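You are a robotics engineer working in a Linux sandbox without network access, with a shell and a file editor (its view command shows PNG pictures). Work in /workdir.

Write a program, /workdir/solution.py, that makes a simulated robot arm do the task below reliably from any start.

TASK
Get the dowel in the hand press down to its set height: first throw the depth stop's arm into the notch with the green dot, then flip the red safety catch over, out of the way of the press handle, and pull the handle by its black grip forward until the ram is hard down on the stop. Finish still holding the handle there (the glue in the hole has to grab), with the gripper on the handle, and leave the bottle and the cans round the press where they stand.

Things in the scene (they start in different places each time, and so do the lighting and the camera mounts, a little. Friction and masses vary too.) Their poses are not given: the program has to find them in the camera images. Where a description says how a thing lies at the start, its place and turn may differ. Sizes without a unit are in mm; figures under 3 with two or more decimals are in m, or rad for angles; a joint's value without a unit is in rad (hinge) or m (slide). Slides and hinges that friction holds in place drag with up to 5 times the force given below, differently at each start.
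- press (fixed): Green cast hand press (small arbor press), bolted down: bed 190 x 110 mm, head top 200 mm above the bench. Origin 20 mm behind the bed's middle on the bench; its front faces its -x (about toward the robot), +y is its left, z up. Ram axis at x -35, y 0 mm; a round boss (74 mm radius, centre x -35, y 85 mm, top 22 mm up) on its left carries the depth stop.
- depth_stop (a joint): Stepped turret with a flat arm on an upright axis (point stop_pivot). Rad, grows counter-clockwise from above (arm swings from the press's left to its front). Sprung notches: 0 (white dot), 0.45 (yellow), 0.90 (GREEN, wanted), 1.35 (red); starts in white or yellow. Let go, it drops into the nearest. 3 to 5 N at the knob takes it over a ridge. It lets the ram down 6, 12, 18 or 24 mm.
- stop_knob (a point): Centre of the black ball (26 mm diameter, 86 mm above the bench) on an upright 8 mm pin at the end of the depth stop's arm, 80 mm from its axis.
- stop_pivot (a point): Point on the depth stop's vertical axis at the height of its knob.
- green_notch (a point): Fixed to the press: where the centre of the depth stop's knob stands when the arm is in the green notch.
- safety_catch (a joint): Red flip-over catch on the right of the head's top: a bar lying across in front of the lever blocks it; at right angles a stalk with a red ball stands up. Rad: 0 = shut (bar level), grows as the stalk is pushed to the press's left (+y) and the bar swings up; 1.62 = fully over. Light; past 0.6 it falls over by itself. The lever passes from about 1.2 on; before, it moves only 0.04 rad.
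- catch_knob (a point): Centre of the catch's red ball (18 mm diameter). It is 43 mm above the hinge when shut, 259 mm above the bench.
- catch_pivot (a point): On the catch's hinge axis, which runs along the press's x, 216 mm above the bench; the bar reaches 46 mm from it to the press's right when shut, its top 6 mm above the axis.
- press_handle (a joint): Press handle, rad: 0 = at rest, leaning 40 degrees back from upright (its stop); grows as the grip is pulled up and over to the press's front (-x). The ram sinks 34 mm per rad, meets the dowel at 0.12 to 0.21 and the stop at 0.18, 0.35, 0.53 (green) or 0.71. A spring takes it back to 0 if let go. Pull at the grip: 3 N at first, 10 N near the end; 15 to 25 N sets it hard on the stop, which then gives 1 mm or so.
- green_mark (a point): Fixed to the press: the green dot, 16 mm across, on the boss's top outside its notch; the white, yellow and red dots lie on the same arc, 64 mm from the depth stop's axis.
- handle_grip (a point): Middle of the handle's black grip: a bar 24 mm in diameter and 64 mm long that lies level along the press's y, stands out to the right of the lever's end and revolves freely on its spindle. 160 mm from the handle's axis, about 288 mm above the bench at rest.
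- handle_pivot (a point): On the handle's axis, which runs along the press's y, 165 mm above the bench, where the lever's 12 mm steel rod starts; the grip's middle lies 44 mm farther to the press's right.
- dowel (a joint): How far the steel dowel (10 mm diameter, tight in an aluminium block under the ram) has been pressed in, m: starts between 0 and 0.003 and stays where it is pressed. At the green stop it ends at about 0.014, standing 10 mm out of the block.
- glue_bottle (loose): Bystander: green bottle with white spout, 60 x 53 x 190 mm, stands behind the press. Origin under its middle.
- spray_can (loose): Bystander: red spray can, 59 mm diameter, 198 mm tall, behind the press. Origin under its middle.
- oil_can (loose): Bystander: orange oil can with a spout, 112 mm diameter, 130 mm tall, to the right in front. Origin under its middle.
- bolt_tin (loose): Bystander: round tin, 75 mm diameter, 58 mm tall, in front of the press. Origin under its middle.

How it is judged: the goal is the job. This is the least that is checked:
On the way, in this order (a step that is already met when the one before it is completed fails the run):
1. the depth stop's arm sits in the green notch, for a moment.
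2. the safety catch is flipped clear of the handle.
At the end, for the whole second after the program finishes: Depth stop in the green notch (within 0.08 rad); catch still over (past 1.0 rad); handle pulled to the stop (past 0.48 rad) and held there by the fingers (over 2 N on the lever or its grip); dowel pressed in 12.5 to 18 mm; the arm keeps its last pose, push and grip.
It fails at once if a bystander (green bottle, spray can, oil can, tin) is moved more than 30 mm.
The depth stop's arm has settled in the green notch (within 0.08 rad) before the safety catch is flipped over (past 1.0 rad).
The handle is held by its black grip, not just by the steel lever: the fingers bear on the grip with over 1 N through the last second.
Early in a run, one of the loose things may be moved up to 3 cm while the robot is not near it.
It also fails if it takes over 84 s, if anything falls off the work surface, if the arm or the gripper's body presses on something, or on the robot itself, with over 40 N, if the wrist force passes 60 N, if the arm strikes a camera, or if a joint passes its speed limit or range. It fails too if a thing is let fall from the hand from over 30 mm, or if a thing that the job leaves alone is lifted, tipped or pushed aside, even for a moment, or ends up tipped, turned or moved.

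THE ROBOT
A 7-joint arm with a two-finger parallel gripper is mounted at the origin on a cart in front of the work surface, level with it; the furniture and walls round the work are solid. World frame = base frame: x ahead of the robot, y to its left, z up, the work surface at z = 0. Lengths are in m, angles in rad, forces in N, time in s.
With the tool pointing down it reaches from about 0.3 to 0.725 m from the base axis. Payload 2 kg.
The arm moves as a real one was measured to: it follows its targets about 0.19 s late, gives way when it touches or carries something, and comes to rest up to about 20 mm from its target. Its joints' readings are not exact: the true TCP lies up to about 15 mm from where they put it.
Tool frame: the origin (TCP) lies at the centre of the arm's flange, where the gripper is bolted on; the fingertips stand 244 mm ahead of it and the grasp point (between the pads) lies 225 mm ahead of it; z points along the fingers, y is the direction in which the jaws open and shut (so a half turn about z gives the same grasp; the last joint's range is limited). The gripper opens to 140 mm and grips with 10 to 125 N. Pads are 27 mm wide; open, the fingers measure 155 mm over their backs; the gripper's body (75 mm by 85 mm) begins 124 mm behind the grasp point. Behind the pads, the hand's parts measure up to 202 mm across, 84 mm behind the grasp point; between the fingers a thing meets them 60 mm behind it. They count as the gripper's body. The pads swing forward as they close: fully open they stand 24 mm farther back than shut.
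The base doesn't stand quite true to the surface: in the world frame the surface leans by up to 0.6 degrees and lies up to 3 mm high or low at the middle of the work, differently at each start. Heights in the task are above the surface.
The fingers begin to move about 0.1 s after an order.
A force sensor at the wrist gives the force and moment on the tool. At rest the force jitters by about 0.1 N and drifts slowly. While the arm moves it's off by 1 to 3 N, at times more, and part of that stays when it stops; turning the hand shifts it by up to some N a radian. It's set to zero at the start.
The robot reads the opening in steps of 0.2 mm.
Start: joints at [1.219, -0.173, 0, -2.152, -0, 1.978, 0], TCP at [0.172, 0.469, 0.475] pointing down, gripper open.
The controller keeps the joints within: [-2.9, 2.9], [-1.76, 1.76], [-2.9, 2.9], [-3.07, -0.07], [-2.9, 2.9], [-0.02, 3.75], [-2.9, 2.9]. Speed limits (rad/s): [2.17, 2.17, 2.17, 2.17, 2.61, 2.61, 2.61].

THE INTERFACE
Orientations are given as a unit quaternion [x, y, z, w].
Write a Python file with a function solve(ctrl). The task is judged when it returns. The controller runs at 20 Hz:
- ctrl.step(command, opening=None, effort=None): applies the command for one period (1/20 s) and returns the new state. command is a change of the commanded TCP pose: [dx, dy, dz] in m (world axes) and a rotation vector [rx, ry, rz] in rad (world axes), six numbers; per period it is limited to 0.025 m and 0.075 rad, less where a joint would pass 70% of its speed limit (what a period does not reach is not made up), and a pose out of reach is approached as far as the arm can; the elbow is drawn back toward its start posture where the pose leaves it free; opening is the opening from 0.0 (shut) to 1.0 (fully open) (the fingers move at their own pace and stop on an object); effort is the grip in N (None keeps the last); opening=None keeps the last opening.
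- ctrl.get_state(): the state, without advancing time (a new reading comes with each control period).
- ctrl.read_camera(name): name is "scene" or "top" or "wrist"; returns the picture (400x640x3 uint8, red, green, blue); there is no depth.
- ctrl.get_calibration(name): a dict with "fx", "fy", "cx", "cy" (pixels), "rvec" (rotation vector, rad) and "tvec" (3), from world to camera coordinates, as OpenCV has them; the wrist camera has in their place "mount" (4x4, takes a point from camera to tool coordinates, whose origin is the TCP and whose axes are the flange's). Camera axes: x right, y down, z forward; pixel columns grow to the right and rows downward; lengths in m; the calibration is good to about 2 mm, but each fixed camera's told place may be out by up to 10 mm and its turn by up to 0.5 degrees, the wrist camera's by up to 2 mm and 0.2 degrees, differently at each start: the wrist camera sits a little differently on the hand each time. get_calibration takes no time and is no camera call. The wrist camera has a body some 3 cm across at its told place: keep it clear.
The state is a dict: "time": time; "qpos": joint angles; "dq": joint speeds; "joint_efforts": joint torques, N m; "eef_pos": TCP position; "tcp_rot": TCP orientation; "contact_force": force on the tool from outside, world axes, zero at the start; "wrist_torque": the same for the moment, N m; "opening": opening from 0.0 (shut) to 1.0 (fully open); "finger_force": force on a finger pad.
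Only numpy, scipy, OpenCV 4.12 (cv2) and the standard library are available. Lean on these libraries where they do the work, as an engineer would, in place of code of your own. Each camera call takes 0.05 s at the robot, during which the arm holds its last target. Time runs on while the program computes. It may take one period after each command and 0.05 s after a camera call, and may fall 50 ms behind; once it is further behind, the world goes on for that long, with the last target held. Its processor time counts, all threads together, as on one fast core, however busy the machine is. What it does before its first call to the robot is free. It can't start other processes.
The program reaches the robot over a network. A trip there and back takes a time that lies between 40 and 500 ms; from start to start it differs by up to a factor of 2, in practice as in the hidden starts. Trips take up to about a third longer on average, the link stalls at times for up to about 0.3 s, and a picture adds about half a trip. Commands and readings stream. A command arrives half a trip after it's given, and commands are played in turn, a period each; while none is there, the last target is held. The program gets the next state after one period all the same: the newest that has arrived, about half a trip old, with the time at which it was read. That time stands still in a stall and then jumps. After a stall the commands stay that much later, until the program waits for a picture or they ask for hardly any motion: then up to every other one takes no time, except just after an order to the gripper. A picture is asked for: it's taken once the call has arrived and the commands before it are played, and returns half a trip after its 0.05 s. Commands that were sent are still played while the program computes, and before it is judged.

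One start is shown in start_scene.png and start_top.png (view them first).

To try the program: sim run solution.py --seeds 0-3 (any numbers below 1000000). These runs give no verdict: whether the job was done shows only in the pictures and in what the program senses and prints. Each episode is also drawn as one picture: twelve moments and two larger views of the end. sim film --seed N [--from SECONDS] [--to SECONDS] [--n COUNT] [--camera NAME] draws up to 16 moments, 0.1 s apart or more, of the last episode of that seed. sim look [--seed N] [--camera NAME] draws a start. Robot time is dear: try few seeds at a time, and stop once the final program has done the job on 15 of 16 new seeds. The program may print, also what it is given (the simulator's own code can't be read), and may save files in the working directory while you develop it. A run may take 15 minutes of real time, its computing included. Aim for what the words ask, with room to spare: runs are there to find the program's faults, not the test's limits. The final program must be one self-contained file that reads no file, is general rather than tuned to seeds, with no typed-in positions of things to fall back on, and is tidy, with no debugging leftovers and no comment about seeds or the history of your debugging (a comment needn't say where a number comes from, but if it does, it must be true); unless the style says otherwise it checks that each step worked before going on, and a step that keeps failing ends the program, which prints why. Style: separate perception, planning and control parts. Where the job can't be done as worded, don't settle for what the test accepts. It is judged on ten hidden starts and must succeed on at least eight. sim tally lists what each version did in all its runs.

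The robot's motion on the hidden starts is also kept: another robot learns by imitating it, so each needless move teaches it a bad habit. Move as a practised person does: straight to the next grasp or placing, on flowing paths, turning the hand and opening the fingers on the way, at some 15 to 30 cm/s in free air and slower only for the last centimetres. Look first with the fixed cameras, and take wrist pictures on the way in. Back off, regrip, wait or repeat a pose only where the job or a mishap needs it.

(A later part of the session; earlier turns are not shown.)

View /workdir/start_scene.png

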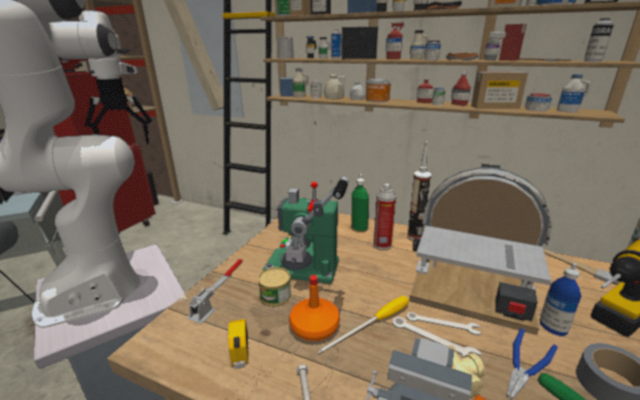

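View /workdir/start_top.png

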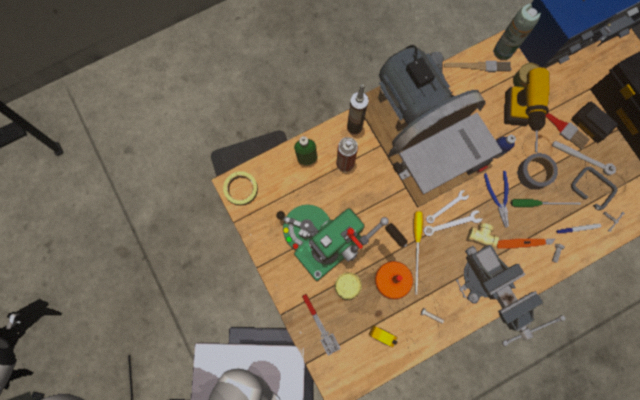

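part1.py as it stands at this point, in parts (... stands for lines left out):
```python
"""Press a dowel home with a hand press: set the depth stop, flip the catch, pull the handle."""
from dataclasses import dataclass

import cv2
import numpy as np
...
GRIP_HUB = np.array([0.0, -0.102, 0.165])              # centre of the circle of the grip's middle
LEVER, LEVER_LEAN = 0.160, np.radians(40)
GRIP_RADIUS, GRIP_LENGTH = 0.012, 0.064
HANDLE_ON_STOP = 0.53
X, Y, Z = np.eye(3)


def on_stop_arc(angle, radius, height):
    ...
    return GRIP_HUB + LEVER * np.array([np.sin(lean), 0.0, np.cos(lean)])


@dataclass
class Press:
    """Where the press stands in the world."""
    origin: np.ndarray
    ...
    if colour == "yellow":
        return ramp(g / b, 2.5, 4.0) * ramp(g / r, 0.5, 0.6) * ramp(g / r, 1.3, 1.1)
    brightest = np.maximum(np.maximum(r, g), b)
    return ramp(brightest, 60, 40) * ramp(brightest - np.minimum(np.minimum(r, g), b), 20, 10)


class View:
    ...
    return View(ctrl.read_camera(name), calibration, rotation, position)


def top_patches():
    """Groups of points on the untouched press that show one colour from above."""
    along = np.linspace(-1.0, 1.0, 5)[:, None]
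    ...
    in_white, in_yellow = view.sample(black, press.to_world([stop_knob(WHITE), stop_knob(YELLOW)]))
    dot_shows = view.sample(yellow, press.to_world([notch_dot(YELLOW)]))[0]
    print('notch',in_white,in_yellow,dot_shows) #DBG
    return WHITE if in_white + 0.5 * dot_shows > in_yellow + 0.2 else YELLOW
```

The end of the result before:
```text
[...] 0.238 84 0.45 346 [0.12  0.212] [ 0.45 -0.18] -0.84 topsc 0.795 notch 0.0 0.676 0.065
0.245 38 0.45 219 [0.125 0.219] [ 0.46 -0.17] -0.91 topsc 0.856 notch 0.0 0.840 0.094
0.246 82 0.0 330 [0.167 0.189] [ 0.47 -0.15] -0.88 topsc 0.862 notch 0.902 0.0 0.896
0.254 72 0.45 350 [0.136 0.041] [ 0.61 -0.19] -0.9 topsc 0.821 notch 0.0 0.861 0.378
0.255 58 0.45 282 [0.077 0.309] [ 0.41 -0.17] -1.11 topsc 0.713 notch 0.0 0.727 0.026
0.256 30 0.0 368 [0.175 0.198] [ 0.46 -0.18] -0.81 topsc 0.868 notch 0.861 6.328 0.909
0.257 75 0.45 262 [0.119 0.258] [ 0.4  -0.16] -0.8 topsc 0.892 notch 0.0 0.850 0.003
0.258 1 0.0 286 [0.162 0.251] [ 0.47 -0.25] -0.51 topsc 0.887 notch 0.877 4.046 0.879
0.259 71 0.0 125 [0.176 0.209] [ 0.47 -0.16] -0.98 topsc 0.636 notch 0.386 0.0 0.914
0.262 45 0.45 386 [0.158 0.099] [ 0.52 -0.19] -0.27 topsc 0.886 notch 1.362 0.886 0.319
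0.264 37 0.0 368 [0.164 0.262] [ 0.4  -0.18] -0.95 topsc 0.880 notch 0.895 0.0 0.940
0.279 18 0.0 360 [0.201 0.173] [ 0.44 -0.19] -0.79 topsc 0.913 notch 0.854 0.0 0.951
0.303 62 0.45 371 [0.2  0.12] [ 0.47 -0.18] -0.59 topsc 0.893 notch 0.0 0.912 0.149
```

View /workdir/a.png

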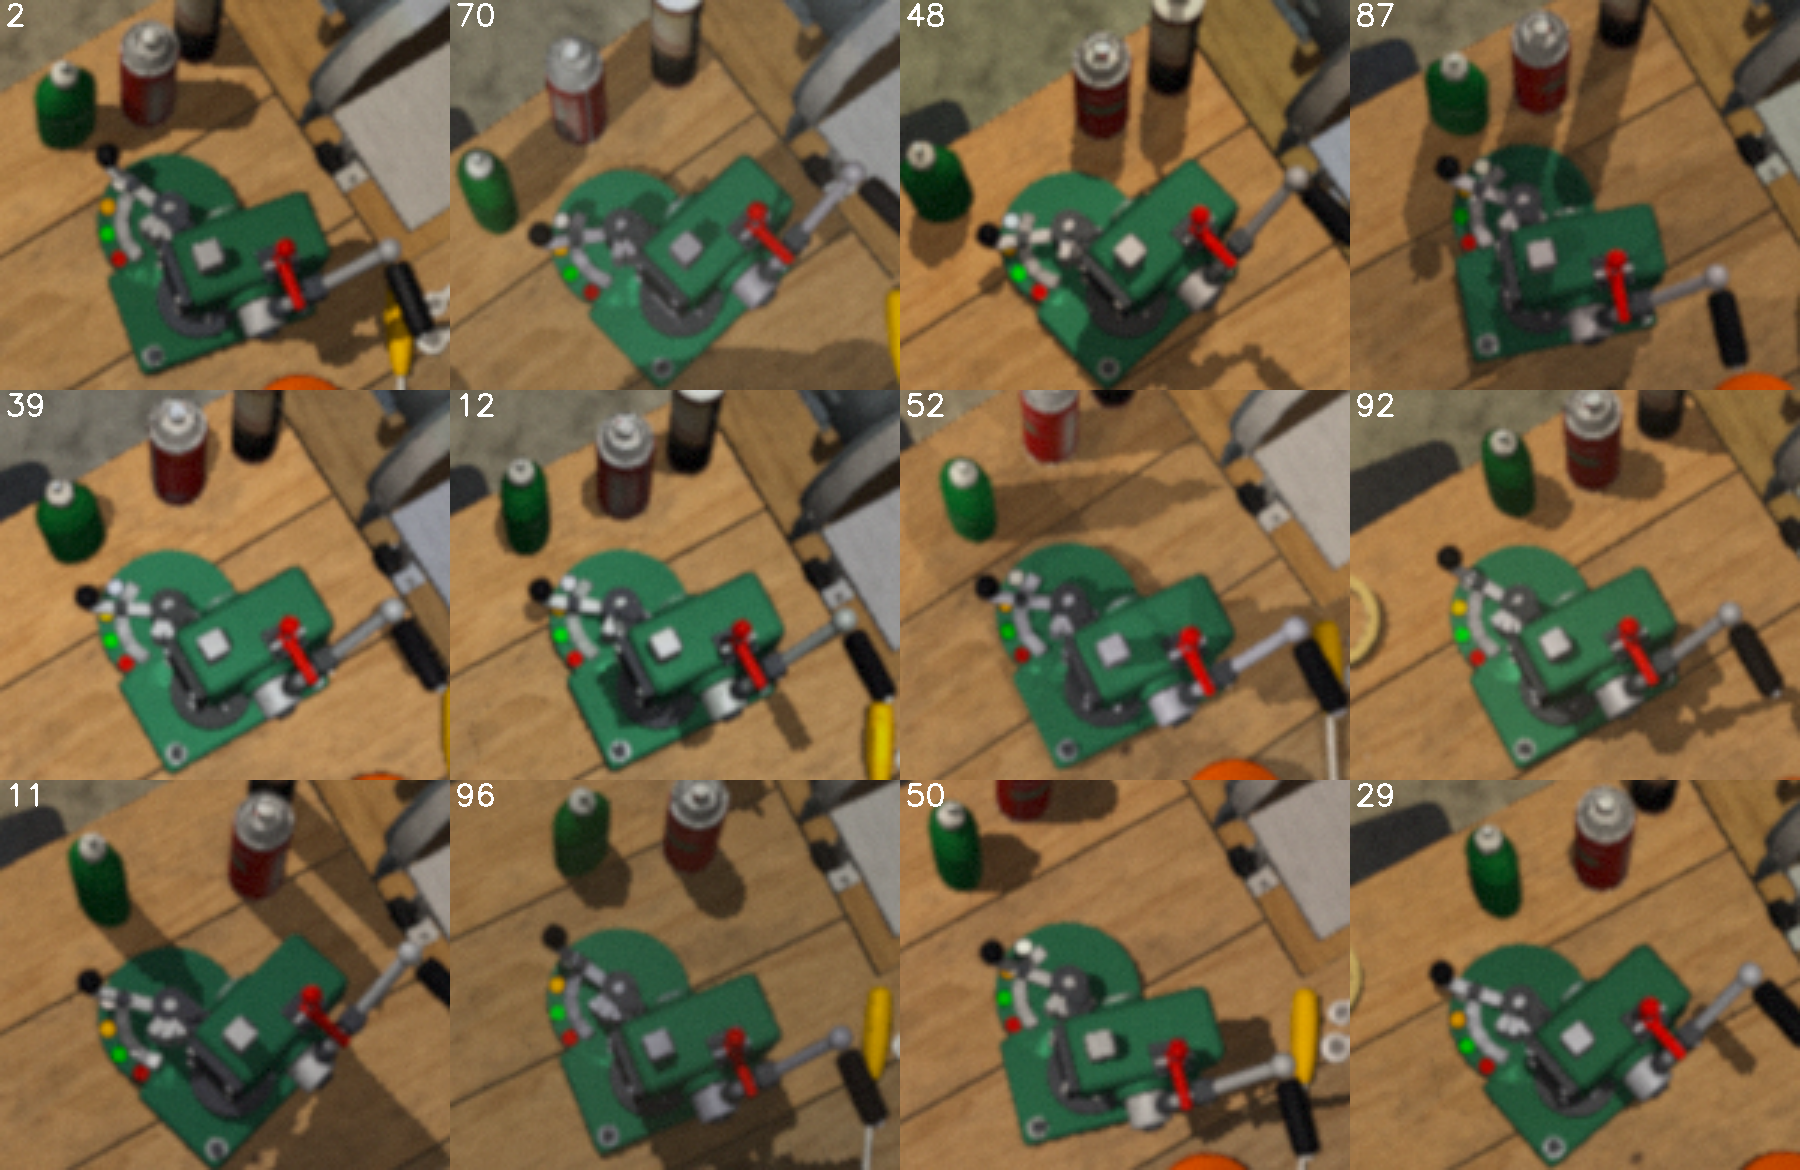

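```bash
cd /workdir; python3 - <<'E'
s=open('part1.py').read()
s=s.replace("from dataclasses import dataclass\n","from collections import deque\nfrom dataclasses import dataclass\nfrom itertools import product\n")
s=s.replace('''    return ramp(brightest, 60, 40) * ramp(brightest - np.minimum(np.minimum(r, g), b), 20, 10)
''','''    tint = brightest - np.minimum(np.minimum(r, g), b)
    black_level = np.percentile(brightest[::2, ::2], 1)
    return ramp(brightest - black_level, 55, 20) * ramp(tint, 26, 10)
''')
s=s.replace("HANDLE_ON_STOP = 0.53\n","HANDLE_ON_STOP = 0.53\nBYSTANDER_RADIUS = 0.030                               # of the glue bottle and the spray can\n")
s=s.replace('''@dataclass
class Press''','''def stop_angle(point):
    x, y, _ = point - STOP_AXIS
    return np.arctan2(-x, y) - STOP_ZERO


def handle_angle(point):
    x, _, z = point - GRIP_HUB
    return LEVER_LEAN - np.arctan2(x, z)


def ring(centre, radius, u=X, v=Y):
    a = np.linspace(0.0, 2 * np.pi, 24, endpoint=False)[:, None]
    return centre + radius * (np.cos(a) * u + np.sin(a) * v)


@dataclass
class Press''')
s=s.replace('''def top_patches''','''def wrist_view(ctrl):
    calibration = ctrl.get_calibration("wrist")
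    image = ctrl.read_camera("wrist")
    state = ctrl.get_state()
    tool, mount = Rotation.from_quat(state["tcp_rot"]).as_matrix(), np.array(calibration["mount"])
    PICS.append((image,calibration,tool @ mount[:3, :3], state["eef_pos"] + tool @ mount[:3, 3])) #DBG
    return View(image, calibration, tool @ mount[:3, :3], state["eef_pos"] + tool @ mount[:3, 3])


def top_patches''')
s=s.replace("0.5 * dot_shows > in_yellow + 0.2","0.5 * dot_shows > in_yellow + 0.25")
s+='''

def find_tall_bystanders(view, press):
    """Axes (press frame) of the green bottle and the red can, where they stand near the stop."""
    r, g, b = cv2.split(view.image.astype(np.float32) + 4.0)
    bed = list(product((-0.123, 0.083), (-0.063, 0.063), (0.0, 0.025)))
    head = list(product((-0.07, 0.08), (-0.08, 0.05), (0.0, 0.2)))
    boss = np.vstack([ring(STOP_AXIS, 0.082), ring(STOP_AXIS + 0.022 * Z, 0.082)])
    axes = []
    for mask, height in (((g > 1.12 * r) & (b < 0.8 * g), 0.07), ((r > 1.5 * g) & (b > 0.75 * g), 0.05)):
        mask = mask.astype(np.uint8)
        for part in (bed, head, boss):
            corners = np.round(view.project(press.to_world(part))).astype(np.int32)
            cv2.fillConvexPoly(mask, cv2.convexHull(corners), 0)
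        mask = cv2.morphologyEx(cv2.medianBlur(mask, 3), cv2.MORPH_CLOSE, np.ones((7, 7), np.uint8))
        _, _, stats, centres = cv2.connectedComponentsWithStats(mask)
        axes += [press.to_local(view.point_at_height(centre, height))[:2]
                 for centre in centres[1:][stats[1:, cv2.CC_STAT_AREA] > 40]]
    return [axis for axis in axes if np.linalg.norm(axis - STOP_AXIS[:2]) < 0.25]


def find_outline(view, rim, colour, reach):
    """Slide the outline of a convex part (world points) up to `reach` pixels over the picture.

    Returns the pixel of the part's centre and the colour contrast across its edge, up to 1.
    """
    centre = view.project(rim.mean(axis=0))
    anchor = np.round(centre)
    outline = view.project(rim) - anchor
    half = int(np.abs(outline).max()) + 6
    if half > 150 or np.any(anchor < 0) or np.any(anchor >= view.image.shape[1::-1]):
        return centre, 0.0
    shape = np.zeros((2 * half + 1,) * 2, np.uint8)
    hull = cv2.convexHull(np.round((outline + half) * 16).astype(np.int32))
    cv2.fillConvexPoly(shape, hull, 1, shift=4)
    band = cv2.getStructuringElement(cv2.MORPH_ELLIPSE, (7, 7))
    inner, outer = shape - cv2.erode(shape, band), cv2.dilate(shape, band) - shape
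    kernel = (inner / inner.sum() - outer / outer.sum()).astype(np.float32)
    crop = cv2.getRectSubPix(view.image, (2 * (half + reach) + 1,) * 2, tuple(anchor))
    contrast = cv2.matchTemplate(likeness(crop, colour), kernel, cv2.TM_CCORR)
    _, best, _, peak = cv2.minMaxLoc(contrast)
    if best < 0.01:
        return centre, 0.0
    top = cv2.moments(np.maximum(cv2.getRectSubPix(contrast, (5, 5), peak) - 0.7 * best, 0.0))
    return anchor + peak - reach - 2 + np.array([top["m10"], top["m01"]]) / top["m00"], best


@dataclass
class Sighting:
    """A point of the press and the pixel at which it was found."""
    point: np.ndarray
    pixel: np.ndarray
    contrast: float

    @property
    def seen(self):
        return self.contrast > 0.25


def sight_dot(view, press, notch, colour, reach):
    rim = press.to_world(ring(notch_dot(notch), DOT_RADIUS))
    return Sighting(notch_dot(notch), *find_outline(view, rim, colour, reach))


def sight_ball(view, press, point, radius, colour, reach):
    centre = press.to_world(point)
    across = np.linalg.svd((centre - view.position)[None])[2][1:]
    return Sighting(point, *find_outline(view, ring(centre, radius, *across), colour, reach))


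def sight_grip(view, press, angle, reach):
    middle = handle_grip(angle)
    ends = [ring(middle + side * GRIP_LENGTH * Y, GRIP_RADIUS, X, Z) for side in (-0.5, 0.5)]
    return Sighting(middle, *find_outline(view, press.to_world(np.vstack(ends)), "black", reach))


def refit(view, press, sightings, slack):
    """Move the press to agree with the sightings; `slack` is the doubt about its place so far."""
    print('  refit',[(s.point.round(3),(s.pixel-view.project(press.to_world(s.point))).round(1),round(s.contrast,2)) for s in sightings]) if VERB else 0 #DBG
    sightings = [s for s in sightings if s.seen]
    points, pixels = np.array([s.point for s in sightings]), np.array([s.pixel for s in sightings])
    doubt = np.array([slack, slack, 0.004, 0.012])

    def moved(change):
        return Press(press.origin + (change * doubt)[:3], press.yaw + (change * doubt)[3])

    def residuals(change):
        return np.append((view.project(moved(change).to_world(points)) - pixels) / 1.5, change)

    return moved(least_squares(residuals, np.zeros(4), method="lm", xtol=1e-3, ftol=1e-3).x)


def inspect_stop(view, press):
    """The press's pose from the dots on its boss, and the angle of the depth stop's arm."""
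    green = sight_dot(view, press, GREEN, "green", 45)
    if not green.seen:
        raise StepFailed("the wrist camera does not see the green dot")
    rough = refit(view, press, [green], 0.02)
    dots = [green, sight_dot(view, rough, RED, "red", 4)]
    rough = refit(view, press, dots, 0.02)
    knob = max((sight_ball(view, rough, stop_knob(angle), KNOB_RADIUS, "black", 6)
                for angle in np.linspace(WHITE, RED, 10)), key=lambda s: s.contrast)
    if not knob.seen:
        raise StepFailed("the wrist camera does not see the depth stop's knob")
    centre = view.point_at_height(knob.pixel, rough.to_world(knob.point)[2])
    print('stop: shift',(rough.origin-press.origin)*1e3,'contr',np.array([s.contrast for s in dots+[knob]])*100,'angle %.3f rad %.4f'%(stop_angle(rough.to_local(centre)),np.linalg.norm((rough.to_local(centre)-STOP_AXIS)[:2]))) #DBG
    return rough, rough.to_local(centre)


def inspect_catch(view, press):
    """Whether the catch lies over, and the sighting of its ball."""
    shut, over = (sight_ball(view, press, catch_ball(angle), CATCH_BALL_RADIUS, "red", reach)
                  for angle, reach in ((0.0, 16), (CATCH_OVER, 10)))
    print('catch: shut %.2f over %.2f'%(shut.contrast,over.contrast),[s.pixel-view.project(press.to_world(s.point)) for s in (shut,over)]) #DBG
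    if not (over.seen or shut.seen):
        raise StepFailed("the wrist camera does not see the safety catch's ball")
    return over.seen, over if over.seen else shut


# ----------------------------------------------------------------------------------------------
# Planning. A hand pose is [x, y, z, yaw, tilt]: the grasp point, the heading of the tool's x
# axis and the lean of the fingers about that axis. A path is an array of closely spaced poses.
# ----------------------------------------------------------------------------------------------

GRASP_DEPTH, TIP_BEYOND_GRASP, FULL_OPENING = 0.225, 0.019, 0.140
SQUARE = np.pi / 2              # yaw in the press's frame at which the jaws open along its x
OVER_BYSTANDERS = 0.25          # height of the grasp point that takes the fingertips over them
HANDLE_TILT = 0.3               # leans the wrist to the press's front, which saves reach


def hand_pose(press, point, yaw=SQUARE, tilt=0.0):
    return np.append(press.to_world(point), [press.yaw + yaw, tilt])


def curve(*poses):
    """A path from the first pose to the last that rounds the corners at the others."""
    degree = min(2, len(poses) - 1)
    knots = np.pad(np.linspace(0.0, 1.0, len(poses) - degree + 1), degree, mode="edge")
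    return BSpline(knots, np.array(poses), degree)(np.linspace(0.0, 1.0, 200))


def timed(path, period, speed, braking):
    """One pose per period along a path: speed up, cruise, brake. Turning counts as travel."""
    lengths = np.linalg.norm(np.diff(path, axis=0) * [1.0, 1.0, 1.0, 0.2, 0.3], axis=1) + 1e-9
    done = np.append(0.0, np.cumsum(lengths))
    pace = np.minimum(speed, np.sqrt(2 * np.minimum(0.8 * done, braking * (done[-1] - done))))
    times = np.append(0.0, np.cumsum(2 * lengths / (pace[1:] + pace[:-1])))
    ticks = np.linspace(0.0, times[-1], int(np.ceil(times[-1] / period)) + 1)[1:]
    return np.column_stack([np.interp(ticks, times, column) for column in path.T])


def choose_knob_yaw(knob, bystanders):
    """Jaws along the stop's arm, turned from there as far as room from the bystanders asks."""
    along_arm = STOP_ZERO + stop_angle(knob)
    turns = np.linspace(0.0, 1.3, 27)
    yaws = along_arm + turns
    room = np.full(len(yaws), 0.06)
    for axis in bystanders:
        x, y = axis - knob[:2]
        in_hand = np.abs([x * np.cos(yaws) + y * np.sin(yaws), x * np.sin(yaws) - y * np.cos(yaws)])
        past_fingers = np.maximum(in_hand.T - [0.020, 0.075], 0.0)
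        room = np.minimum(room, np.linalg.norm(past_fingers, axis=1) - BYSTANDER_RADIUS)
    print('byst',np.array(bystanders)*1e3,'turn',turns[np.argmax(room - 0.01 * turns)].round(2),'room',room[np.argmax(room - 0.01 * turns)].round(3)) #DBG
    return yaws[np.argmax(room - 0.01 * turns)]


def path_over_knob(start, press, knob, yaw):
    return curve(start, hand_pose(press, [*knob[:2], OVER_BYSTANDERS], yaw))


def path_onto_knob(start, press, knob, yaw):
    above = [hand_pose(press, knob + rise * Z, yaw) for rise in (0.15, 0.10, 0.0)]
    return curve(start, *above)


def path_round_stop(start, press, turn):
    """Swing the hand about the stop's axis, so that the knob does not twist in the fingers."""
    axis, turns = press.to_world(STOP_AXIS), np.linspace(0.0, turn, 100)
    points = axis + Rotation.from_rotvec(turns[:, None] * Z).apply(start[:3] - axis)
    return np.column_stack([points, start[3] + turns, np.zeros_like(turns)])


def path_up_from_knob(start, press):
    """Straight up past the head, then to where the stop and the catch are both in view."""
    rises = [np.concatenate([start[:2], [height], start[3:]]) for height in (0.15, 0.24)]
    return curve(start, *rises, hand_pose(press, [-0.09, 0.07, 0.30]))


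def path_through_catch(start, press, deeper):
    """Round the front of the ball to its right, sweep it over, and rise on toward the handle."""
    x, y, z = catch_ball(0.0) + (TIP_BEYOND_GRASP - 0.014 - deeper) * Z
    hook = [[x - 0.07, y - 0.02, z + 0.03], [x - 0.03, y - 0.06, z + 0.01], [x, y - 0.055, z]]
    sweep = [[x, y - 0.03, z], [x, y + 0.01, z], [x, y + 0.035, z], [x, y + 0.035, z + 0.05]]
    return curve(start, *(hand_pose(press, point) for point in hook + sweep),
                 hand_pose(press, [x + 0.005, y - 0.005, 0.355], tilt=0.1))


def path_onto_grip(start, press):
    back = np.array([-np.sin(HANDLE_TILT), 0.0, np.cos(HANDLE_TILT)])
    return curve(start, *(hand_pose(press, handle_grip(0.0) + gap * back, tilt=HANDLE_TILT)
                          for gap in (0.075, 0.04, -0.008)))


def pull_direction(press, angle):
    lean = LEVER_LEAN - angle
    return press.rotation.apply([-np.cos(lean), 0.0, np.sin(lean)])


# ----------------------------------------------------------------------------------------------
# Control
# ----------------------------------------------------------------------------------------------

PERIOD = 0.05
TRIES = 3
SETTING_PULL, HARDEST_PULL = 21.0, 36.0


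class Arm:
    """Streams hand poses to the robot and trims away the arm's lasting tracking error."""

    def __init__(self, ctrl):
        self.ctrl, self.state = ctrl, ctrl.get_state()
        self.sent_position = np.array(self.state["eef_pos"])
        self.sent_rotation = Rotation.from_quat(self.state["tcp_rot"])
        heading = self.sent_rotation.apply(X)
        self.target = np.append(self.point, [np.arctan2(heading[1], heading[0]), 0.0])
        self.trail = deque([self.target[:3]] * 10, maxlen=10)
        self.trim, self.force_zero = np.zeros(3), np.zeros(3)
        self.finger_order = (None, None)

    @property
    def point(self):
        return self.state["eef_pos"] + Rotation.from_quat(self.state["tcp_rot"]).apply(GRASP_DEPTH * Z)

    @property
    def force(self):
        return self.state["contact_force"] - self.force_zero

    @property
    def gap(self):
        return self.state["opening"] * FULL_OPENING

    def set_fingers(self, gap, effort=None):
        """Takes effect with the next step."""
        self.finger_order = (gap / FULL_OPENING, effort)

    def step(self, pose):
        rotation = Rotation.from_euler("xz", [np.pi - pose[4], pose[3]])
        position = pose[:3] + self.trim - rotation.apply(GRASP_DEPTH * Z)
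        turn = (rotation * self.sent_rotation.inv()).as_rotvec()
        self.state = self.ctrl.step(np.append(position - self.sent_position, turn), *self.finger_order)
        self.sent_position, self.sent_rotation, self.target = position, rotation, pose
        self.finger_order = (None, None)
        self.trail.append(pose[:3])
        LOG.append((sys._getframe(1).f_code.co_name,pose,self.point,self.trim.copy(),self.force,self.state)) #DBG

    def update_trim(self):
        """Integrate the distance from the stretch of path on which the lagging arm should be."""
        stretch = np.array(self.trail)[:-4]
        stretch = np.linspace(stretch[:-1], stretch[1:], 8).reshape(-1, 3)
        errors = stretch - self.point
        error = errors[np.argmin(np.linalg.norm(errors, axis=1))]
        self.trim = np.clip(self.trim + 0.09 * np.clip(error, -0.008, 0.008), -0.02, 0.02)

    def follow(self, path, speed=0.28, braking=0.6, in_contact=False):
        poses = timed(path, PERIOD, speed, braking)
        for index, pose in enumerate(poses):
            self.step(pose)
            load = np.linalg.norm(self.force)
            if load > (35.0 if in_contact else 18.0):
                for earlier in poses[index::-1][:12]:
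                    self.step(earlier)
                raise StepFailed(f"the hand ran into something ({load:.0f} N)")
            if not in_contact:
                self.update_trim()

    def settle(self, tolerance):
        """Let the arm catch up with its target."""
        for _ in range(20):
            if np.linalg.norm(self.point - self.target[:3]) < tolerance:
                break
            self.step(self.target)
            self.update_trim()

    def hold(self, periods):
        for _ in range(periods):
            self.step(self.target)

    def look(self):
        """A wrist picture, taken once the lagging arm has arrived."""
        self.hold(3)
        return wrist_view(self.ctrl)

    def grasp(self, width, effort):
        """Shut the fingers; true if they stopped on something about `width` across."""
        self.force_zero = np.array(self.state["contact_force"])
        self.set_fingers(0.0, effort)
        for _ in range(40):
            before, read_at = self.gap, self.state["time"]
            self.step(self.target)
            stopped = self.state["time"] > read_at and abs(self.gap - before) < 0.0005
            if stopped and (self.state["finger_force"] > 0.3 * effort or self.gap < 0.002):
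                break
        print('grasp gap %.4f ff %.1f'%(self.gap,self.state['finger_force']),self.force,'err',(self.point-self.target[:3])*1e3) #DBG
        return abs(self.gap - width) < 0.006

    def release(self, gap):
        clear = min(self.gap + 0.008, gap - 0.002)
        self.set_fingers(gap)
        for _ in range(30):
            self.step(self.target)
            if self.gap > clear:
                break


def throw_knob(arm, press, knob):
    """Carry the held knob round until the arm's own readings put it in the green notch."""
    goal = stop_angle(press.to_local(arm.point)) + GREEN - stop_angle(knob)
    for _ in range(TRIES):
        left = goal - stop_angle(press.to_local(arm.point))
        print('throw left %.3f'%left,arm.force) #DBG
        if abs(left) < 0.1:
            break
        arm.follow(path_round_stop(arm.target, press, left), speed=0.22, in_contact=True)
        arm.hold(7)


def set_depth_stop(arm, press, notch, bystanders):
    """Returns the refined press and the wrist picture that shows the stop in the green notch."""
    yaw = choose_knob_yaw(stop_knob(notch), bystanders)
    arm.set_fingers(0.09)
    arm.follow(path_over_knob(arm.target, press, stop_knob(notch), yaw), speed=0.32)
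    press, knob = inspect_stop(arm.look(), press)
    for _ in range(TRIES):
        arm.set_fingers(0.052)
        arm.follow(path_onto_knob(arm.target, press, knob, choose_knob_yaw(knob, bystanders)), braking=0.25)
        arm.settle(0.004)
        if arm.grasp(2 * KNOB_RADIUS, 40.0):
            throw_knob(arm, press, knob)
        arm.release(0.052)
        arm.follow(path_up_from_knob(arm.target, press))
        view = arm.look()
        press, knob = inspect_stop(view, press)
        if abs(stop_angle(knob) - GREEN) < 0.06:
            return press, view
    raise StepFailed(f"the depth stop stays at {stop_angle(knob):.2f} rad, not in the green notch")


def flip_catch(arm, press, view):
    """Returns the refined press and the wrist picture that shows the catch lying over."""
    _, ball = inspect_catch(view, press)
    for attempt in range(TRIES):
        press = refit(view, press, [ball], 0.008)
        arm.set_fingers(0.008)
        arm.follow(path_through_catch(arm.target, press, 0.004 * attempt), speed=0.17)
        arm.set_fingers(0.07)
        view = arm.look()
        is_over, ball = inspect_catch(view, press)
        if is_over:
            return press, view
    raise StepFailed("the safety catch does not go over")


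def take_handle(arm, press, view):
    """Grasp the middle of the black grip; returns the refined press."""
    lookout = arm.target
    for _ in range(TRIES):
        grip = sight_grip(view, press, 0.0, 18)
        print('grip %.2f'%grip.contrast,grip.pixel-view.project(press.to_world(grip.point))) #DBG
        if not grip.seen:
            raise StepFailed("the wrist camera does not see the handle's grip")
        press = refit(view, press, [grip], 0.006)
        path = path_onto_grip(lookout, press)
        arm.set_fingers(0.07)
        arm.follow(path, braking=0.3)
        arm.settle(0.006)
        if arm.grasp(2 * GRIP_RADIUS, 80.0):
            return press
        arm.release(0.07)
        arm.follow(path[::-1])
        view = arm.look()
    raise StepFailed("the fingers do not close on the handle's grip")


def pull_handle(arm, press):
    """Lead the grip along its arc, yielding sideways, until it stands still under a firm pull."""
    rest = press.to_world(handle_grip(0.0))
    start, seat = arm.target, arm.point - rest
    lead, wanted = 0.0, SETTING_PULL
    angles = deque(maxlen=8)
    for tick in range(300):
        angle = handle_angle(press.to_local(arm.point - seat))
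        forward = pull_direction(press, angle)
        pull = -arm.force @ forward
        PULL.append((lead,angle,pull,arm.force+pull*forward,arm.gap,arm.state['finger_force'],np.linalg.norm((press.to_local(arm.point - seat)-GRIP_HUB)[::2]),press.to_local(arm.point - seat)[1])) #DBG
        if arm.gap < GRIP_RADIUS:
            raise StepFailed("the grip slipped out of the fingers")
        if len(angles) == angles.maxlen and np.ptp(angles) < 0.004 and pull > wanted - 2.0:
            if angle > HANDLE_ON_STOP - 0.03:
                return angle, pull
            if wanted >= HARDEST_PULL:
                break
            wanted += 5.0
        lead += PERIOD * np.clip(0.035 * (wanted - pull), -0.3, min(0.6, 0.12 * (tick + 1)))
        arm.trim += 4e-5 * (arm.force + pull * forward)
        on_arc = min(lead, HANDLE_ON_STOP)
        point = press.to_world(handle_grip(on_arc)) + LEVER * (lead - on_arc) * pull_direction(press, on_arc)
        read_at = arm.state["time"]
        arm.step(start + np.append(point - rest, [0.0, 0.0]))
        if arm.state["time"] > read_at:
            angles.append(angle)
        if lead > 1.3:
            break
    raise StepFailed(f"the handle does not come to rest on the stop ({angle:.2f} rad, {pull:.0f} N)")


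def survey(ctrl):
    for _ in range(TRIES):
        view = fixed_view(ctrl, "top")
        press = find_press(view)
        if press is not None:
            return press, find_notch(view, press), find_tall_bystanders(view, press)
    raise StepFailed("the top camera does not find the press")


def solve(ctrl):
    try:
        press, notch, bystanders = survey(ctrl)
        arm = Arm(ctrl)
        press, view = set_depth_stop(arm, press, notch, bystanders)
        press, view = flip_catch(arm, press, view)
        press = take_handle(arm, press, view)
        angle, pull = pull_handle(arm, press)
        print(f"Holding the handle on the stop at {angle:.2f} rad with {pull:.0f} N.")
    except StepFailed as failure:
        print(f"Stopped: {failure}.")
    print('t_end',arm.state['time']); arm.hold(20); print('after 1s',np.linalg.norm(arm.force),arm.gap); wrist_view(ctrl) #DBG
    k='data/r_%d.pkl'%int(abs(ctrl.get_calibration('top')['tvec'][0])*1e7); print(k) #DBG
    pickle.dump((press.origin,press.yaw,LOG,PICS,PULL,ctrl.read_camera('scene'),ctrl.get_calibration('scene')),open(k,'wb')) #DBG
import sys,pickle; LOG=[];PICS=[];PULL=[];VERB=0; np.set_printoptions(precision=1,suppress=True,linewidth=200) #DBG
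'''
open('dev.py','w').write(s)
E
cat > show.py <<'E'
import sys
from dev import *
o,y,log,pics,pull,sc,scc=pickle.load(open(f'data/r_{sys.argv[1]}.pkl','rb'));P=Press(o,y);Ri=P.rotation.inv()
for i,(n,p,g,t,f,s) in enumerate(log):
    if i%2==0 and i>36 and n!='pull_handle':print(i,n[:6],'%.2f'%s['time'],P.to_local(p[:3])*1e3,P.to_local(g)*1e3,'trim',Ri.apply(t)*1e3,'F',Ri.apply(f),'%.1f %.0f'%(s['opening']*140,s['finger_force']))
for r in pull[::3]:print('%.3f %.3f %.1f'%r[:3],Ri.apply(r[3]),'%.4f %.0f %.4f %.4f'%r[4:])
ims=[p[0] for p in pics]+[cv2.resize(sc[140:300,200:456],(640,400),interpolation=cv2.INTER_CUBIC)]
if len(ims)%2:ims.append(sc)
cv2.imwrite('a.png',np.vstack([np.hstack(ims[i:i+2]) for i in range(0,len(ims),2)])[...,::-1])
E
sim run dev.py --seeds 1 && python3 show.py 1979330
```

View /workdir/a.png

```text
seed 1: ran (15.65 s)
  peaks (forces smoothed over 0.04 s; joint_speed as a share of its limit): {'wrist_N': 12.17, 'joint_speed': 0.46}
  printed:
    topscore 0.921174168586731
    notch 0.9253726 1.6600449e-06 0.97392744
    byst [] turn 0.0 room 0.06
    stop: shift [ 16.6 -23.5   0.3] contr [87.1 83.6 41.5] angle -0.041 rad 0.0790
    byst [] turn 0.0 room 0.06
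    grasp gap 0.0233 ff 42.9 [-3.5  2.7  4.3] err [0.3 5.1 1.4]
    throw left 0.941 [-3.5  2.7  4.3]
    throw left 0.082 [-2.9  2.2  5.6]
    stop: shift [-3.9  0.5 -0. ] contr [31.1 75.  32.7] angle 0.901 rad 0.0796
    catch: shut 0.79 over 0.00 [array([-2.9, -5.7]), array([0., 0.])]
    catch: shut 0.37 over 0.46 [array([ 6.9, -7.3]), array([3.4, 0.7])]
    grip 0.19 [ 4.6 -0.5]
    Stopped: the wrist camera does not see the handle's grip.
    t_end 12.425
    after 1s 1.2409257354019783 0.069996
    data/r_1979330.pkl
seed 1 drawn, picture: /workdir/pics/film_7_1.png
1 run
38 follow 2.16 [-181.2  225.4  249.2] [-273.4  276.7  248.2] trim [ -5.4 -10.1   1.4] F [-0.9  0.2 -0.9] 90.1 0
40 follow 2.26 [-157.1  209.2  249.3] [-253.6  257.1  247.4] trim [-4.5 -8.8  1.6] F [-0.9  0.4 -0.4] 90.1 0
42 follow 2.36 [-136.8  195.6  249.4] [-232.9  239.   248. ] trim [-3.8 -7.1  1.8] F [-1.6 -0.9  0.2] 90.1 0
44 follow 2.46 [-121.   185.   249.4] [-210.2  223.1  249.2] trim [-3.2 -5.2  2. ] F [-1.8 -1.2 -0.3] 90.1 0
46 follow 2.56 [-109.7  177.5  249.5] [-186.1  207.7  250.2] trim [-2.6 -3.2  1.9] F [-1.6 -0.3 -0.7] 90.1 0
48 follow 2.66 [-103.1  173.   249.5] [-162.6  192.9  250.6] trim [-2.  -1.3  1.7] F [-0.9 -1.3  0.8] 90.1 0
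50 follow 2.76 [-100.7  171.4  249.5] [-142.7  180.7  250.5] trim [-1.4  0.5  1.5] F [-1.1 -1.9  1. ] 90.1 0
52 hold 2.86 [-100.7  171.4  249.5] [-128.   173.3  249.9] trim [-1.1  1.5  1.4] F [-0.9 -1.  -0.3] 90.1 0
54 follow 3.24 [-99.8 171.1 249.1] [-108.4  169.8  246.9] trim [-1.1  1.5  1.4] F [-1.7 -0.5 -0.1] 90.1 0
56 follow 3.34 [-93.7 168.6 245.8] [-108.2  170.5  247. ] trim [-0.5  2.3  1.9] F [-1.9 -0.6 -0.1] 90.1 0
58 follow 3.44 [-82.4 163.9 237.2] [-108.2  170.6  247.1] trim [0.2 2.9 2.3] F [-2.  -0.8  0.2] 90.1 0
60 follow 3.54 [-72.  159.6 217.9] [-107.9  170.4  247.3] trim [1.5 3.1 2.7] F [-2.4 -0.5 -0.5] 69.8 0
62 follow 3.64 [-71.4 159.4 194. ] [-104.8  169.7  246.7] trim [2.7 3.3 3.1] F [-2.2 -0.3 -0.2] 52.2 0
64 follow 3.74 [-71.4 159.4 172.4] [-96.9 167.4 242.9] trim [3.3 3.7 3.7] F [-2.1 -0.2  1.4] 52.0 0
66 follow 3.84 [-71.4 159.4 153.2] [-85.8 163.9 232. ] trim [3.8 3.8 4.3] F [-2.1 -1.1  1.1] 52.0 0
68 follow 3.94 [-71.4 159.4 136.5] [-76.2 161.4 213.8] trim [4.6 3.7 4.9] F [-1.4 -1.8 -0.2] 52.0 0
70 follow 4.04 [-71.4 159.4 122.1] [-71.1 160.9 190.9] trim [5.2 3.4 4.9] F [-1.5 -0.4 -0.1] 52.0 0
72 follow 4.14 [-71.4 159.4 110.1] [-69.7 161.4 168.1] trim [5.1 3.1 5. ] F [-1.6 -0.  -0.1] 52.0 0
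74 follow 4.24 [-71.4 159.4 100.5] [-69.4 162.  148.6] trim [4.7 2.7 5. ] F [-1.6 -0.5 -0.6] 52.0 0
76 follow 4.34 [-71.4 159.4  93.3] [-69.2 161.9 132.8] trim [4.4 2.2 4.9] F [-1.8 -0.8 -0.3] 52.0 0
78 follow 4.44 [-71.4 159.4  88.6] [-69.1 161.2 120.1] trim [4.  1.8 4.9] F [-1.5 -1.1 -0. ] 52.0 0
80 follow 4.54 [-71.4 159.4  86.6] [-69.2 160.4 110. ] trim [3.6 1.5 5. ] F [-1.6 -0.6 -0.1] 52.0 0
82 settle 4.64 [-71.4 159.4  85.8] [-69.5 159.7 102. ] trim [3.2 1.3 5. ] F [-1.4 -0.9  0.1] 52.0 0
84 settle 4.74 [-71.4 159.4  85.8] [-69.8 159.1  96.3] trim [2.8 1.3 4.9] F [-1.4 -0.5 -0.3] 52.0 0
86 settle 4.84 [-71.4 159.4  85.8] [-70.1 158.7  92.9] trim [2.6 1.4 4.8] F [-1.5 -0.6  0.1] 52.0 0
88 settle 4.94 [-71.4 159.4  85.8] [-70.4 158.5  91.6] trim [2.3 1.5 4.3] F [-1.4 -0.6  0.1] 52.0 0
90 settle 5.04 [-71.4 159.4  85.8] [-70.4 158.5  91.4] trim [2.2 1.7 3.5] F [-1.7 -0.9  0.5] 52.0 0
92 settle 5.14 [-71.4 159.4  85.8] [-70.3 158.6  91.5] trim [2.  1.8 2.5] F [-1.4 -0.9  0.5] 52.0 0
94 settle 5.24 [-71.4 159.4  85.8] [-70.4 158.8  91.3] trim [1.8 2.  1.5] F [-1.8 -0.7  0.4] 52.0 0
96 settle 5.34 [-71.4 159.4  85.8] [-70.6 159.   91. ] trim [1.6 2.1 0.5] F [-1.7 -0.8  0.4] 52.0 0
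98 settle 5.44 [-71.4 159.4  85.8] [-71.  159.2  90.4] trim [ 1.5  2.1 -0.4] F [-1.6 -0.8  0.6] 52.0 0
100 settle 5.54 [-71.4 159.4  85.8] [-71.4 159.4  89.7] trim [ 1.4  2.1 -1.2] F [-1.5 -0.6  0.6] 52.0 0
102 grasp 5.64 [-71.4 159.4  85.8] [-71.7 159.5  88.9] trim [ 1.4  2.1 -1.5] F [-0.3 -0.2 -0.4] 52.0 0
104 grasp 5.74 [-71.4 159.4  85.8] [-71.9 159.5  87.9] trim [ 1.4  2.1 -1.5] F [-0.6 -0.3 -0.2] 52.0 0
106 grasp 5.84 [-71.4 159.4  85.8] [-72.1 159.6  87.1] trim [ 1.4  2.1 -1.5] F [-0.  -0.4 -0.4] 44.0 0
108 grasp 5.94 [-71.4 159.4  85.8] [-73.7 164.5  87.1] trim [ 1.4  2.1 -1.5] F [ 1.  -6.7  2.7] 23.3 43
110 follow 6.04 [-71.9 159.1  85.8] [-73.5 164.1  87.2] trim [ 1.4  2.1 -1.5] F [-3.5 -0.1  4.4] 23.3 43
112 follow 6.14 [-74.2 157.7  85.8] [-73.5 164.1  87.2] trim [ 1.4  2.1 -1.5] F [-3.7  0.1  4.9] 23.3 43
114 follow 6.24 [-79.  154.5  85.8] [-73.5 164.   87.2] trim [ 1.4  2.1 -1.5] F [-3.6  0.1  5.1] 23.3 43
116 follow 6.34 [-85.2 149.6  85.8] [-73.5 164.   87.2] trim [ 1.4  2.1 -1.5] F [-4.3  0.2  5.3] 23.3 43
118 follow 6.44 [-90.9 144.   85.8] [-74.2 163.8  87.1] trim [ 1.4  2.1 -1.5] F [-4.4  0.8  7.5] 23.3 43
120 follow 6.54 [-96.  137.8  85.8] [-76.3 162.7  87.1] trim [ 1.4  2.1 -1.5] F [-3.8  1.9  6.9] 23.3 43
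122 follow 6.64 [-100.5  131.2   85.8] [-81.  159.9  87.1] trim [ 1.4  2.1 -1.5] F [-4.3  1.6  7.5] 23.3 43
124 follow 6.74 [-104.3  124.1   85.8] [-87.3 155.4  87.1] trim [ 1.4  2.1 -1.5] F [-3.1  1.4  6.4] 23.3 43
126 follow 6.84 [-107.3  116.7   85.8] [-94.2 149.4  87.1] trim [ 1.4  2.1 -1.5] F [-6.  -0.1  6.9] 23.3 43
128 follow 6.94 [-109.5  109.5   85.8] [-100.6  142.3   87.1] trim [ 1.4  2.1 -1.5] F [-4.   0.4  6. ] 23.3 43
130 follow 7.04 [-110.6  104.2   85.8] [-104.4  137.4   87.1] trim [ 1.4  2.1 -1.5] F [-2.6  1.3  5.3] 23.3 43
132 follow 7.14 [-111.1  101.    85.8] [-108.1  131.3   87.2] trim [ 1.4  2.1 -1.5] F [-4.4  1.3  6.7] 23.3 43
134 follow 7.24 [-111.2   99.9   85.8] [-111.6  123.9   87.2] trim [ 1.4  2.1 -1.5] F [-6.4 -1.5  8.9] 23.3 43
136 hold 7.34 [-111.2   99.9   85.8] [-114.7  115.7   87.2] trim [ 1.4  2.1 -1.5] F [-3.7 -0.4  5. ] 23.3 43
138 hold 7.44 [-111.2   99.9   85.8] [-116.   111.    87.2] trim [ 1.4  2.1 -1.5] F [-4.  -0.5  5.7] 23.3 43
140 hold 7.54 [-111.2   99.9   85.8] [-116.6  108.6   87.2] trim [ 1.4  2.1 -1.5] F [-4.1 -0.7  6.1] 23.3 43
142 releas 7.64 [-111.2   99.9   85.8] [-116.7  108.    87.2] trim [ 1.4  2.1 -1.5] F [-3.4  0.6  5.7] 23.3 43
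144 releas 7.74 [-111.2   99.9   85.8] [-116.7  108.    87.2] trim [ 1.4  2.1 -1.5] F [-3.5  0.3  6.2] 23.3 43
146 releas 7.84 [-111.2   99.9   85.8] [-116.8  107.9   87.2] trim [ 1.4  2.1 -1.5] F [-3.5  0.7  5.9] 23.3 43
148 releas 7.94 [-111.2   99.9   85.8] [-116.   107.7   86.4] trim [ 1.4  2.1 -1.5] F [ 1.7  0.5 -0.3] 43.5 0
150 follow 8.04 [-111.2   99.9   89.6] [-115.1  106.8   85.8] trim [ 1.8  1.5 -1.5] F [ 1.4  0.1 -0.5] 52.0 0
152 follow 8.14 [-111.2   99.9  100.7] [-114.8  106.1   85.6] trim [ 2.5  0.3 -1.5] F [ 1.3  0.5 -0.2] 52.0 0
154 follow 8.24 [-111.2   99.9  119.4] [-114.6  105.8   85.7] trim [ 3.1 -0.8 -1.5] F [ 1.2  0.5 -0.4] 52.0 0
156 follow 8.34 [-111.2   99.9  144.9] [-114.5  105.5   85.7] trim [ 3.7 -1.9 -1.5] F [ 1.6  0.5 -0.6] 52.0 0
158 follow 8.44 [-111.2   99.9  172. ] [-112.8  105.2   87.8] trim [ 4.2 -2.8 -1.5] F [ 0.8  0.4 -2.2] 52.0 0
160 follow 8.54 [-111.2   99.8  199. ] [-110.4  105.1   97. ] trim [ 4.4 -3.8 -1.4] F [ 0.7  0.5 -3.1] 52.0 0
162 follow 8.64 [-108.7   97.3  225.6] [-108.2  105.1  116. ] trim [ 4.1 -4.7 -1.4] F [ 0.9  0.1 -2.5] 52.0 0
164 follow 8.74 [-103.6   92.   250.8] [-105.7  105.2  142.9] trim [ 3.5 -5.7 -1.4] F [ 1.9  0.2 -1.9] 52.0 0
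166 follow 8.84 [-98.   86.1 270.8] [-104.   104.8  173.1] trim [ 2.4 -6.6 -1.4] F [ 2.1  0.2 -0.5] 52.0 0
168 follow 8.94 [-93.2  81.1 285.2] [-102.9  102.7  203.2] trim [ 1.2 -7.4 -1.4] F [ 0.4  0.6 -1.3] 52.0 0
170 follow 9.04 [-89.8  77.5 294.6] [-100.8   98.2  231.1] trim [-0.2 -7.8 -1.4] F [ 1.5  0.6 -0.7] 52.0 0
172 follow 9.14 [-88.1  75.8 299. ] [-97.5  92.  254.8] trim [-1.4 -8.2 -1.3] F [0.9 0.7 0.7] 52.0 0
174 hold 9.24 [-87.8  75.4 299.8] [-93.9  85.9 272.5] trim [-2.2 -8.4 -1.2] F [1.6 0.7 0.5] 52.0 0
176 hold 9.34 [-87.8  75.4 299.8] [-91.4  80.9 284.4] trim [-2.2 -8.4 -1.2] F [ 1.3 -0.2  0.3] 52.0 0
178 follow 9.72 [-85.8  70.  299.5] [-90.6  75.2 293.6] trim [-2.1 -8.2 -1.1] F [ 1.5  0.7 -0.4] 52.0 0
180 follow 9.82 [-82.3  60.7 299. ] [-90.7  75.2 293.6] trim [-2.  -7.7 -1. ] F [ 1.3  0.6 -0.5] 52.0 0
182 follow 9.93 [-76.4  45.5 298.2] [-90.7  74.9 293.6] trim [-1.5 -7.6 -0.1] F [ 1.1  1.  -0.5] 42.2 0
184 follow 10.03 [-70.3  29.9 297.2] [-90.4  72.4 293.4] trim [-1.  -7.5  1. ] F [ 1.2  1.2 -0.6] 17.1 0
186 follow 10.12 [-64.   14.4 296. ] [-88.8  65.8 293.3] trim [-0.4 -7.3  2.1] F [ 1.1  1.8 -0.1] 8.0 0
188 follow 10.22 [-57.4  -1.  294.7] [-84.8  53.8 293.4] trim [ 0.4 -7.1  3.2] F [ 1.1  1.3 -0.7] 8.0 0
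190 follow 10.32 [-50.6 -16.2 293.1] [-79.2  38.4 293.6] trim [ 1.2 -6.8  4.1] F [ 1.9  0.3 -0.1] 8.0 0
192 follow 10.43 [-43.4 -31.2 291.2] [-72.9  22.4 293.6] trim [ 2.1 -6.5  4.8] F [ 1.2  0.6 -0.2] 8.0 0
194 follow 10.53 [-35.6 -45.8 288.8] [-66.2   6.7 293.5] trim [ 3.  -6.1  5.3] F [ 1.3 -0.  -0.7] 8.0 0
196 follow 10.62 [-26.4 -59.3 285.2] [-59.2  -8.7 293.1] trim [ 3.8 -5.7  5.7] F [ 2.1  0.6 -1.5] 8.0 0
198 follow 10.72 [-14.9 -70.1 279.6] [-52.  -23.9 292.3] trim [ 4.6 -5.3  5.8] F [ 1.3  0.4 -0.8] 8.0 0
200 follow 10.82 [ -1.5 -78.  273.7] [-44.5 -39.  291. ] trim [ 5.2 -4.9  5.8] F [ 0.4  1.2 -0.2] 8.0 0
202 follow 10.93 [ 14.  -78.9 268. ] [-36.8 -53.7 288.8] trim [ 6.  -4.4  5.6] F [ 1.3  0.3 -0.5] 8.0 0
204 follow 11.03 [ 25.5 -68.6 264.2] [-28.2 -66.8 285.4] trim [ 6.7 -3.8  5.4] F [ 0.5 -0.2 -0.3] 8.0 0
206 follow 11.12 [ 26.  -51.9 264. ] [-17.  -75.8 280.6] trim [ 7.4 -2.8  5.2] F [ 1.  -0.1 -0.8] 8.0 0
208 follow 11.22 [ 26.  -35.1 264. ] [ -3.  -79.7 274.9] trim [ 7.9 -2.   4.9] F [ 0.9 -0.8 -0.6] 8.0 0
210 follow 11.32 [ 26.  -18.4 264. ] [ 10.6 -76.4 268.8] trim [ 7.9 -1.8  4.8] F [ 1.7 -0.5 -0.7] 8.0 0
212 follow 11.43 [ 26.   -1.6 264. ] [ 19.6 -64.4 263.5] trim [ 8.1 -2.6  4.9] F [ 2.4 -0.4 -1.8] 8.0 0
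214 follow 11.53 [ 26.   10.9 272.7] [ 24.5 -50.8 262.2] trim [ 9.  -2.7  5.2] F [ 3.  -0.3 -0.9] 8.0 0
216 follow 11.62 [ 26.   13.  289.3] [ 27.2 -33.8 263.2] trim [ 9.1 -2.6  5.5] F [ 1.8 -1.2 -1.3] 8.0 2
218 follow 11.72 [ 26.4   9.5 305.3] [ 29.1 -17.  264. ] trim [ 8.8 -2.6  5.6] F [ 0.7 -0.2 -0.6] 8.0 0
220 follow 11.82 [ 27.4   2.2 319.3] [ 32.5  -0.6 267.5] trim [ 8.2 -2.6  5.5] F [ 1.3  1.2 -1.5] 8.0 0
222 follow 11.93 [ 28.5  -6.6 331.9] [ 35.1   8.9 276.6] trim [ 6.9 -2.2  5. ] F [ 1.7  2.3 -1.4] 8.0 0
224 follow 12.03 [ 29.6 -16.  343.1] [ 37.9   9.9 291.1] trim [ 5.1 -1.8  5. ] F [ 2.6  1.3 -1. ] 8.0 0
226 follow 12.12 [ 30.5 -22.9 350.7] [ 40.5   6.1 307.3] trim [ 3.2 -1.2  5.2] F [ 2.2  1.6 -1.1] 8.0 0
228 follow 12.22 [ 30.9 -25.9 353.8] [ 41.8  -1.  322.4] trim [ 1.2 -0.6  5.4] F [0.9 1.3 0.6] 8.0 0
230 hold 12.32 [ 31. -27. 355.] [ 41.8  -9.9 335.5] trim [-0.6 -0.2  5.6] F [ 2.   0.4 -0.6] 8.0 0
232 hold 12.43 [ 31. -27. 355.] [ 41.  -18.1 346.6] trim [-0.6 -0.2  5.6] F [ 1.1 -0.2  0.7] 8.0 0
234 hold 12.82 [ 31. -27. 355.] [ 38.4 -25.5 358.5] trim [-0.6 -0.2  5.6] F [ 1.   0.7 -0.4] 69.8 0
236 hold 12.92 [ 31. -27. 355.] [ 38.  -25.4 357.8] trim [-0.6 -0.2  5.6] F [ 1.1  0.6 -0.4] 70.0 0
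238 hold 13.02 [ 31. -27. 355.] [ 37.8 -25.4 357.4] trim [-0.6 -0.2  5.6] F [ 1.3  0.4 -0.5] 70.0 0
240 hold 13.12 [ 31. -27. 355.] [ 37.8 -25.4 357.4] trim [-0.6 -0.2  5.6] F [ 1.4  0.7 -0.4] 70.0 0
242 hold 13.22 [ 31. -27. 355.] [ 37.8 -25.4 357.4] trim [-0.6 -0.2  5.6] F [ 1.5  0.5 -0.2] 70.0 0
244 hold 13.32 [ 31. -27. 355.] [ 37.8 -25.4 357.4] trim [-0.6 -0.2  5.6] F [ 1.2  0.6 -0.3] 70.0 0
246 hold 13.42 [ 31. -27. 355.] [ 37.8 -25.4 357.4] trim [-0.6 -0.2  5.6] F [ 1.2  0.6 -0.4] 70.0 0
248 hold 13.52 [ 31. -27. 355.] [ 37.8 -25.5 357.4] trim [-0.6 -0.2  5.6] F [ 1.1  0.8 -0.2] 70.0 0
250 hold 13.62 [ 31. -27. 355.] [ 37.7 -25.5 357.4] trim [-0.6 -0.2  5.6] F [ 1.3  0.6 -0.5] 70.0 0
252 hold 13.72 [ 31. -27. 355.] [ 37.7 -25.6 357.4] trim [-0.6 -0.2  5.6] F [ 1.1  0.3 -0.5] 70.0 0
```

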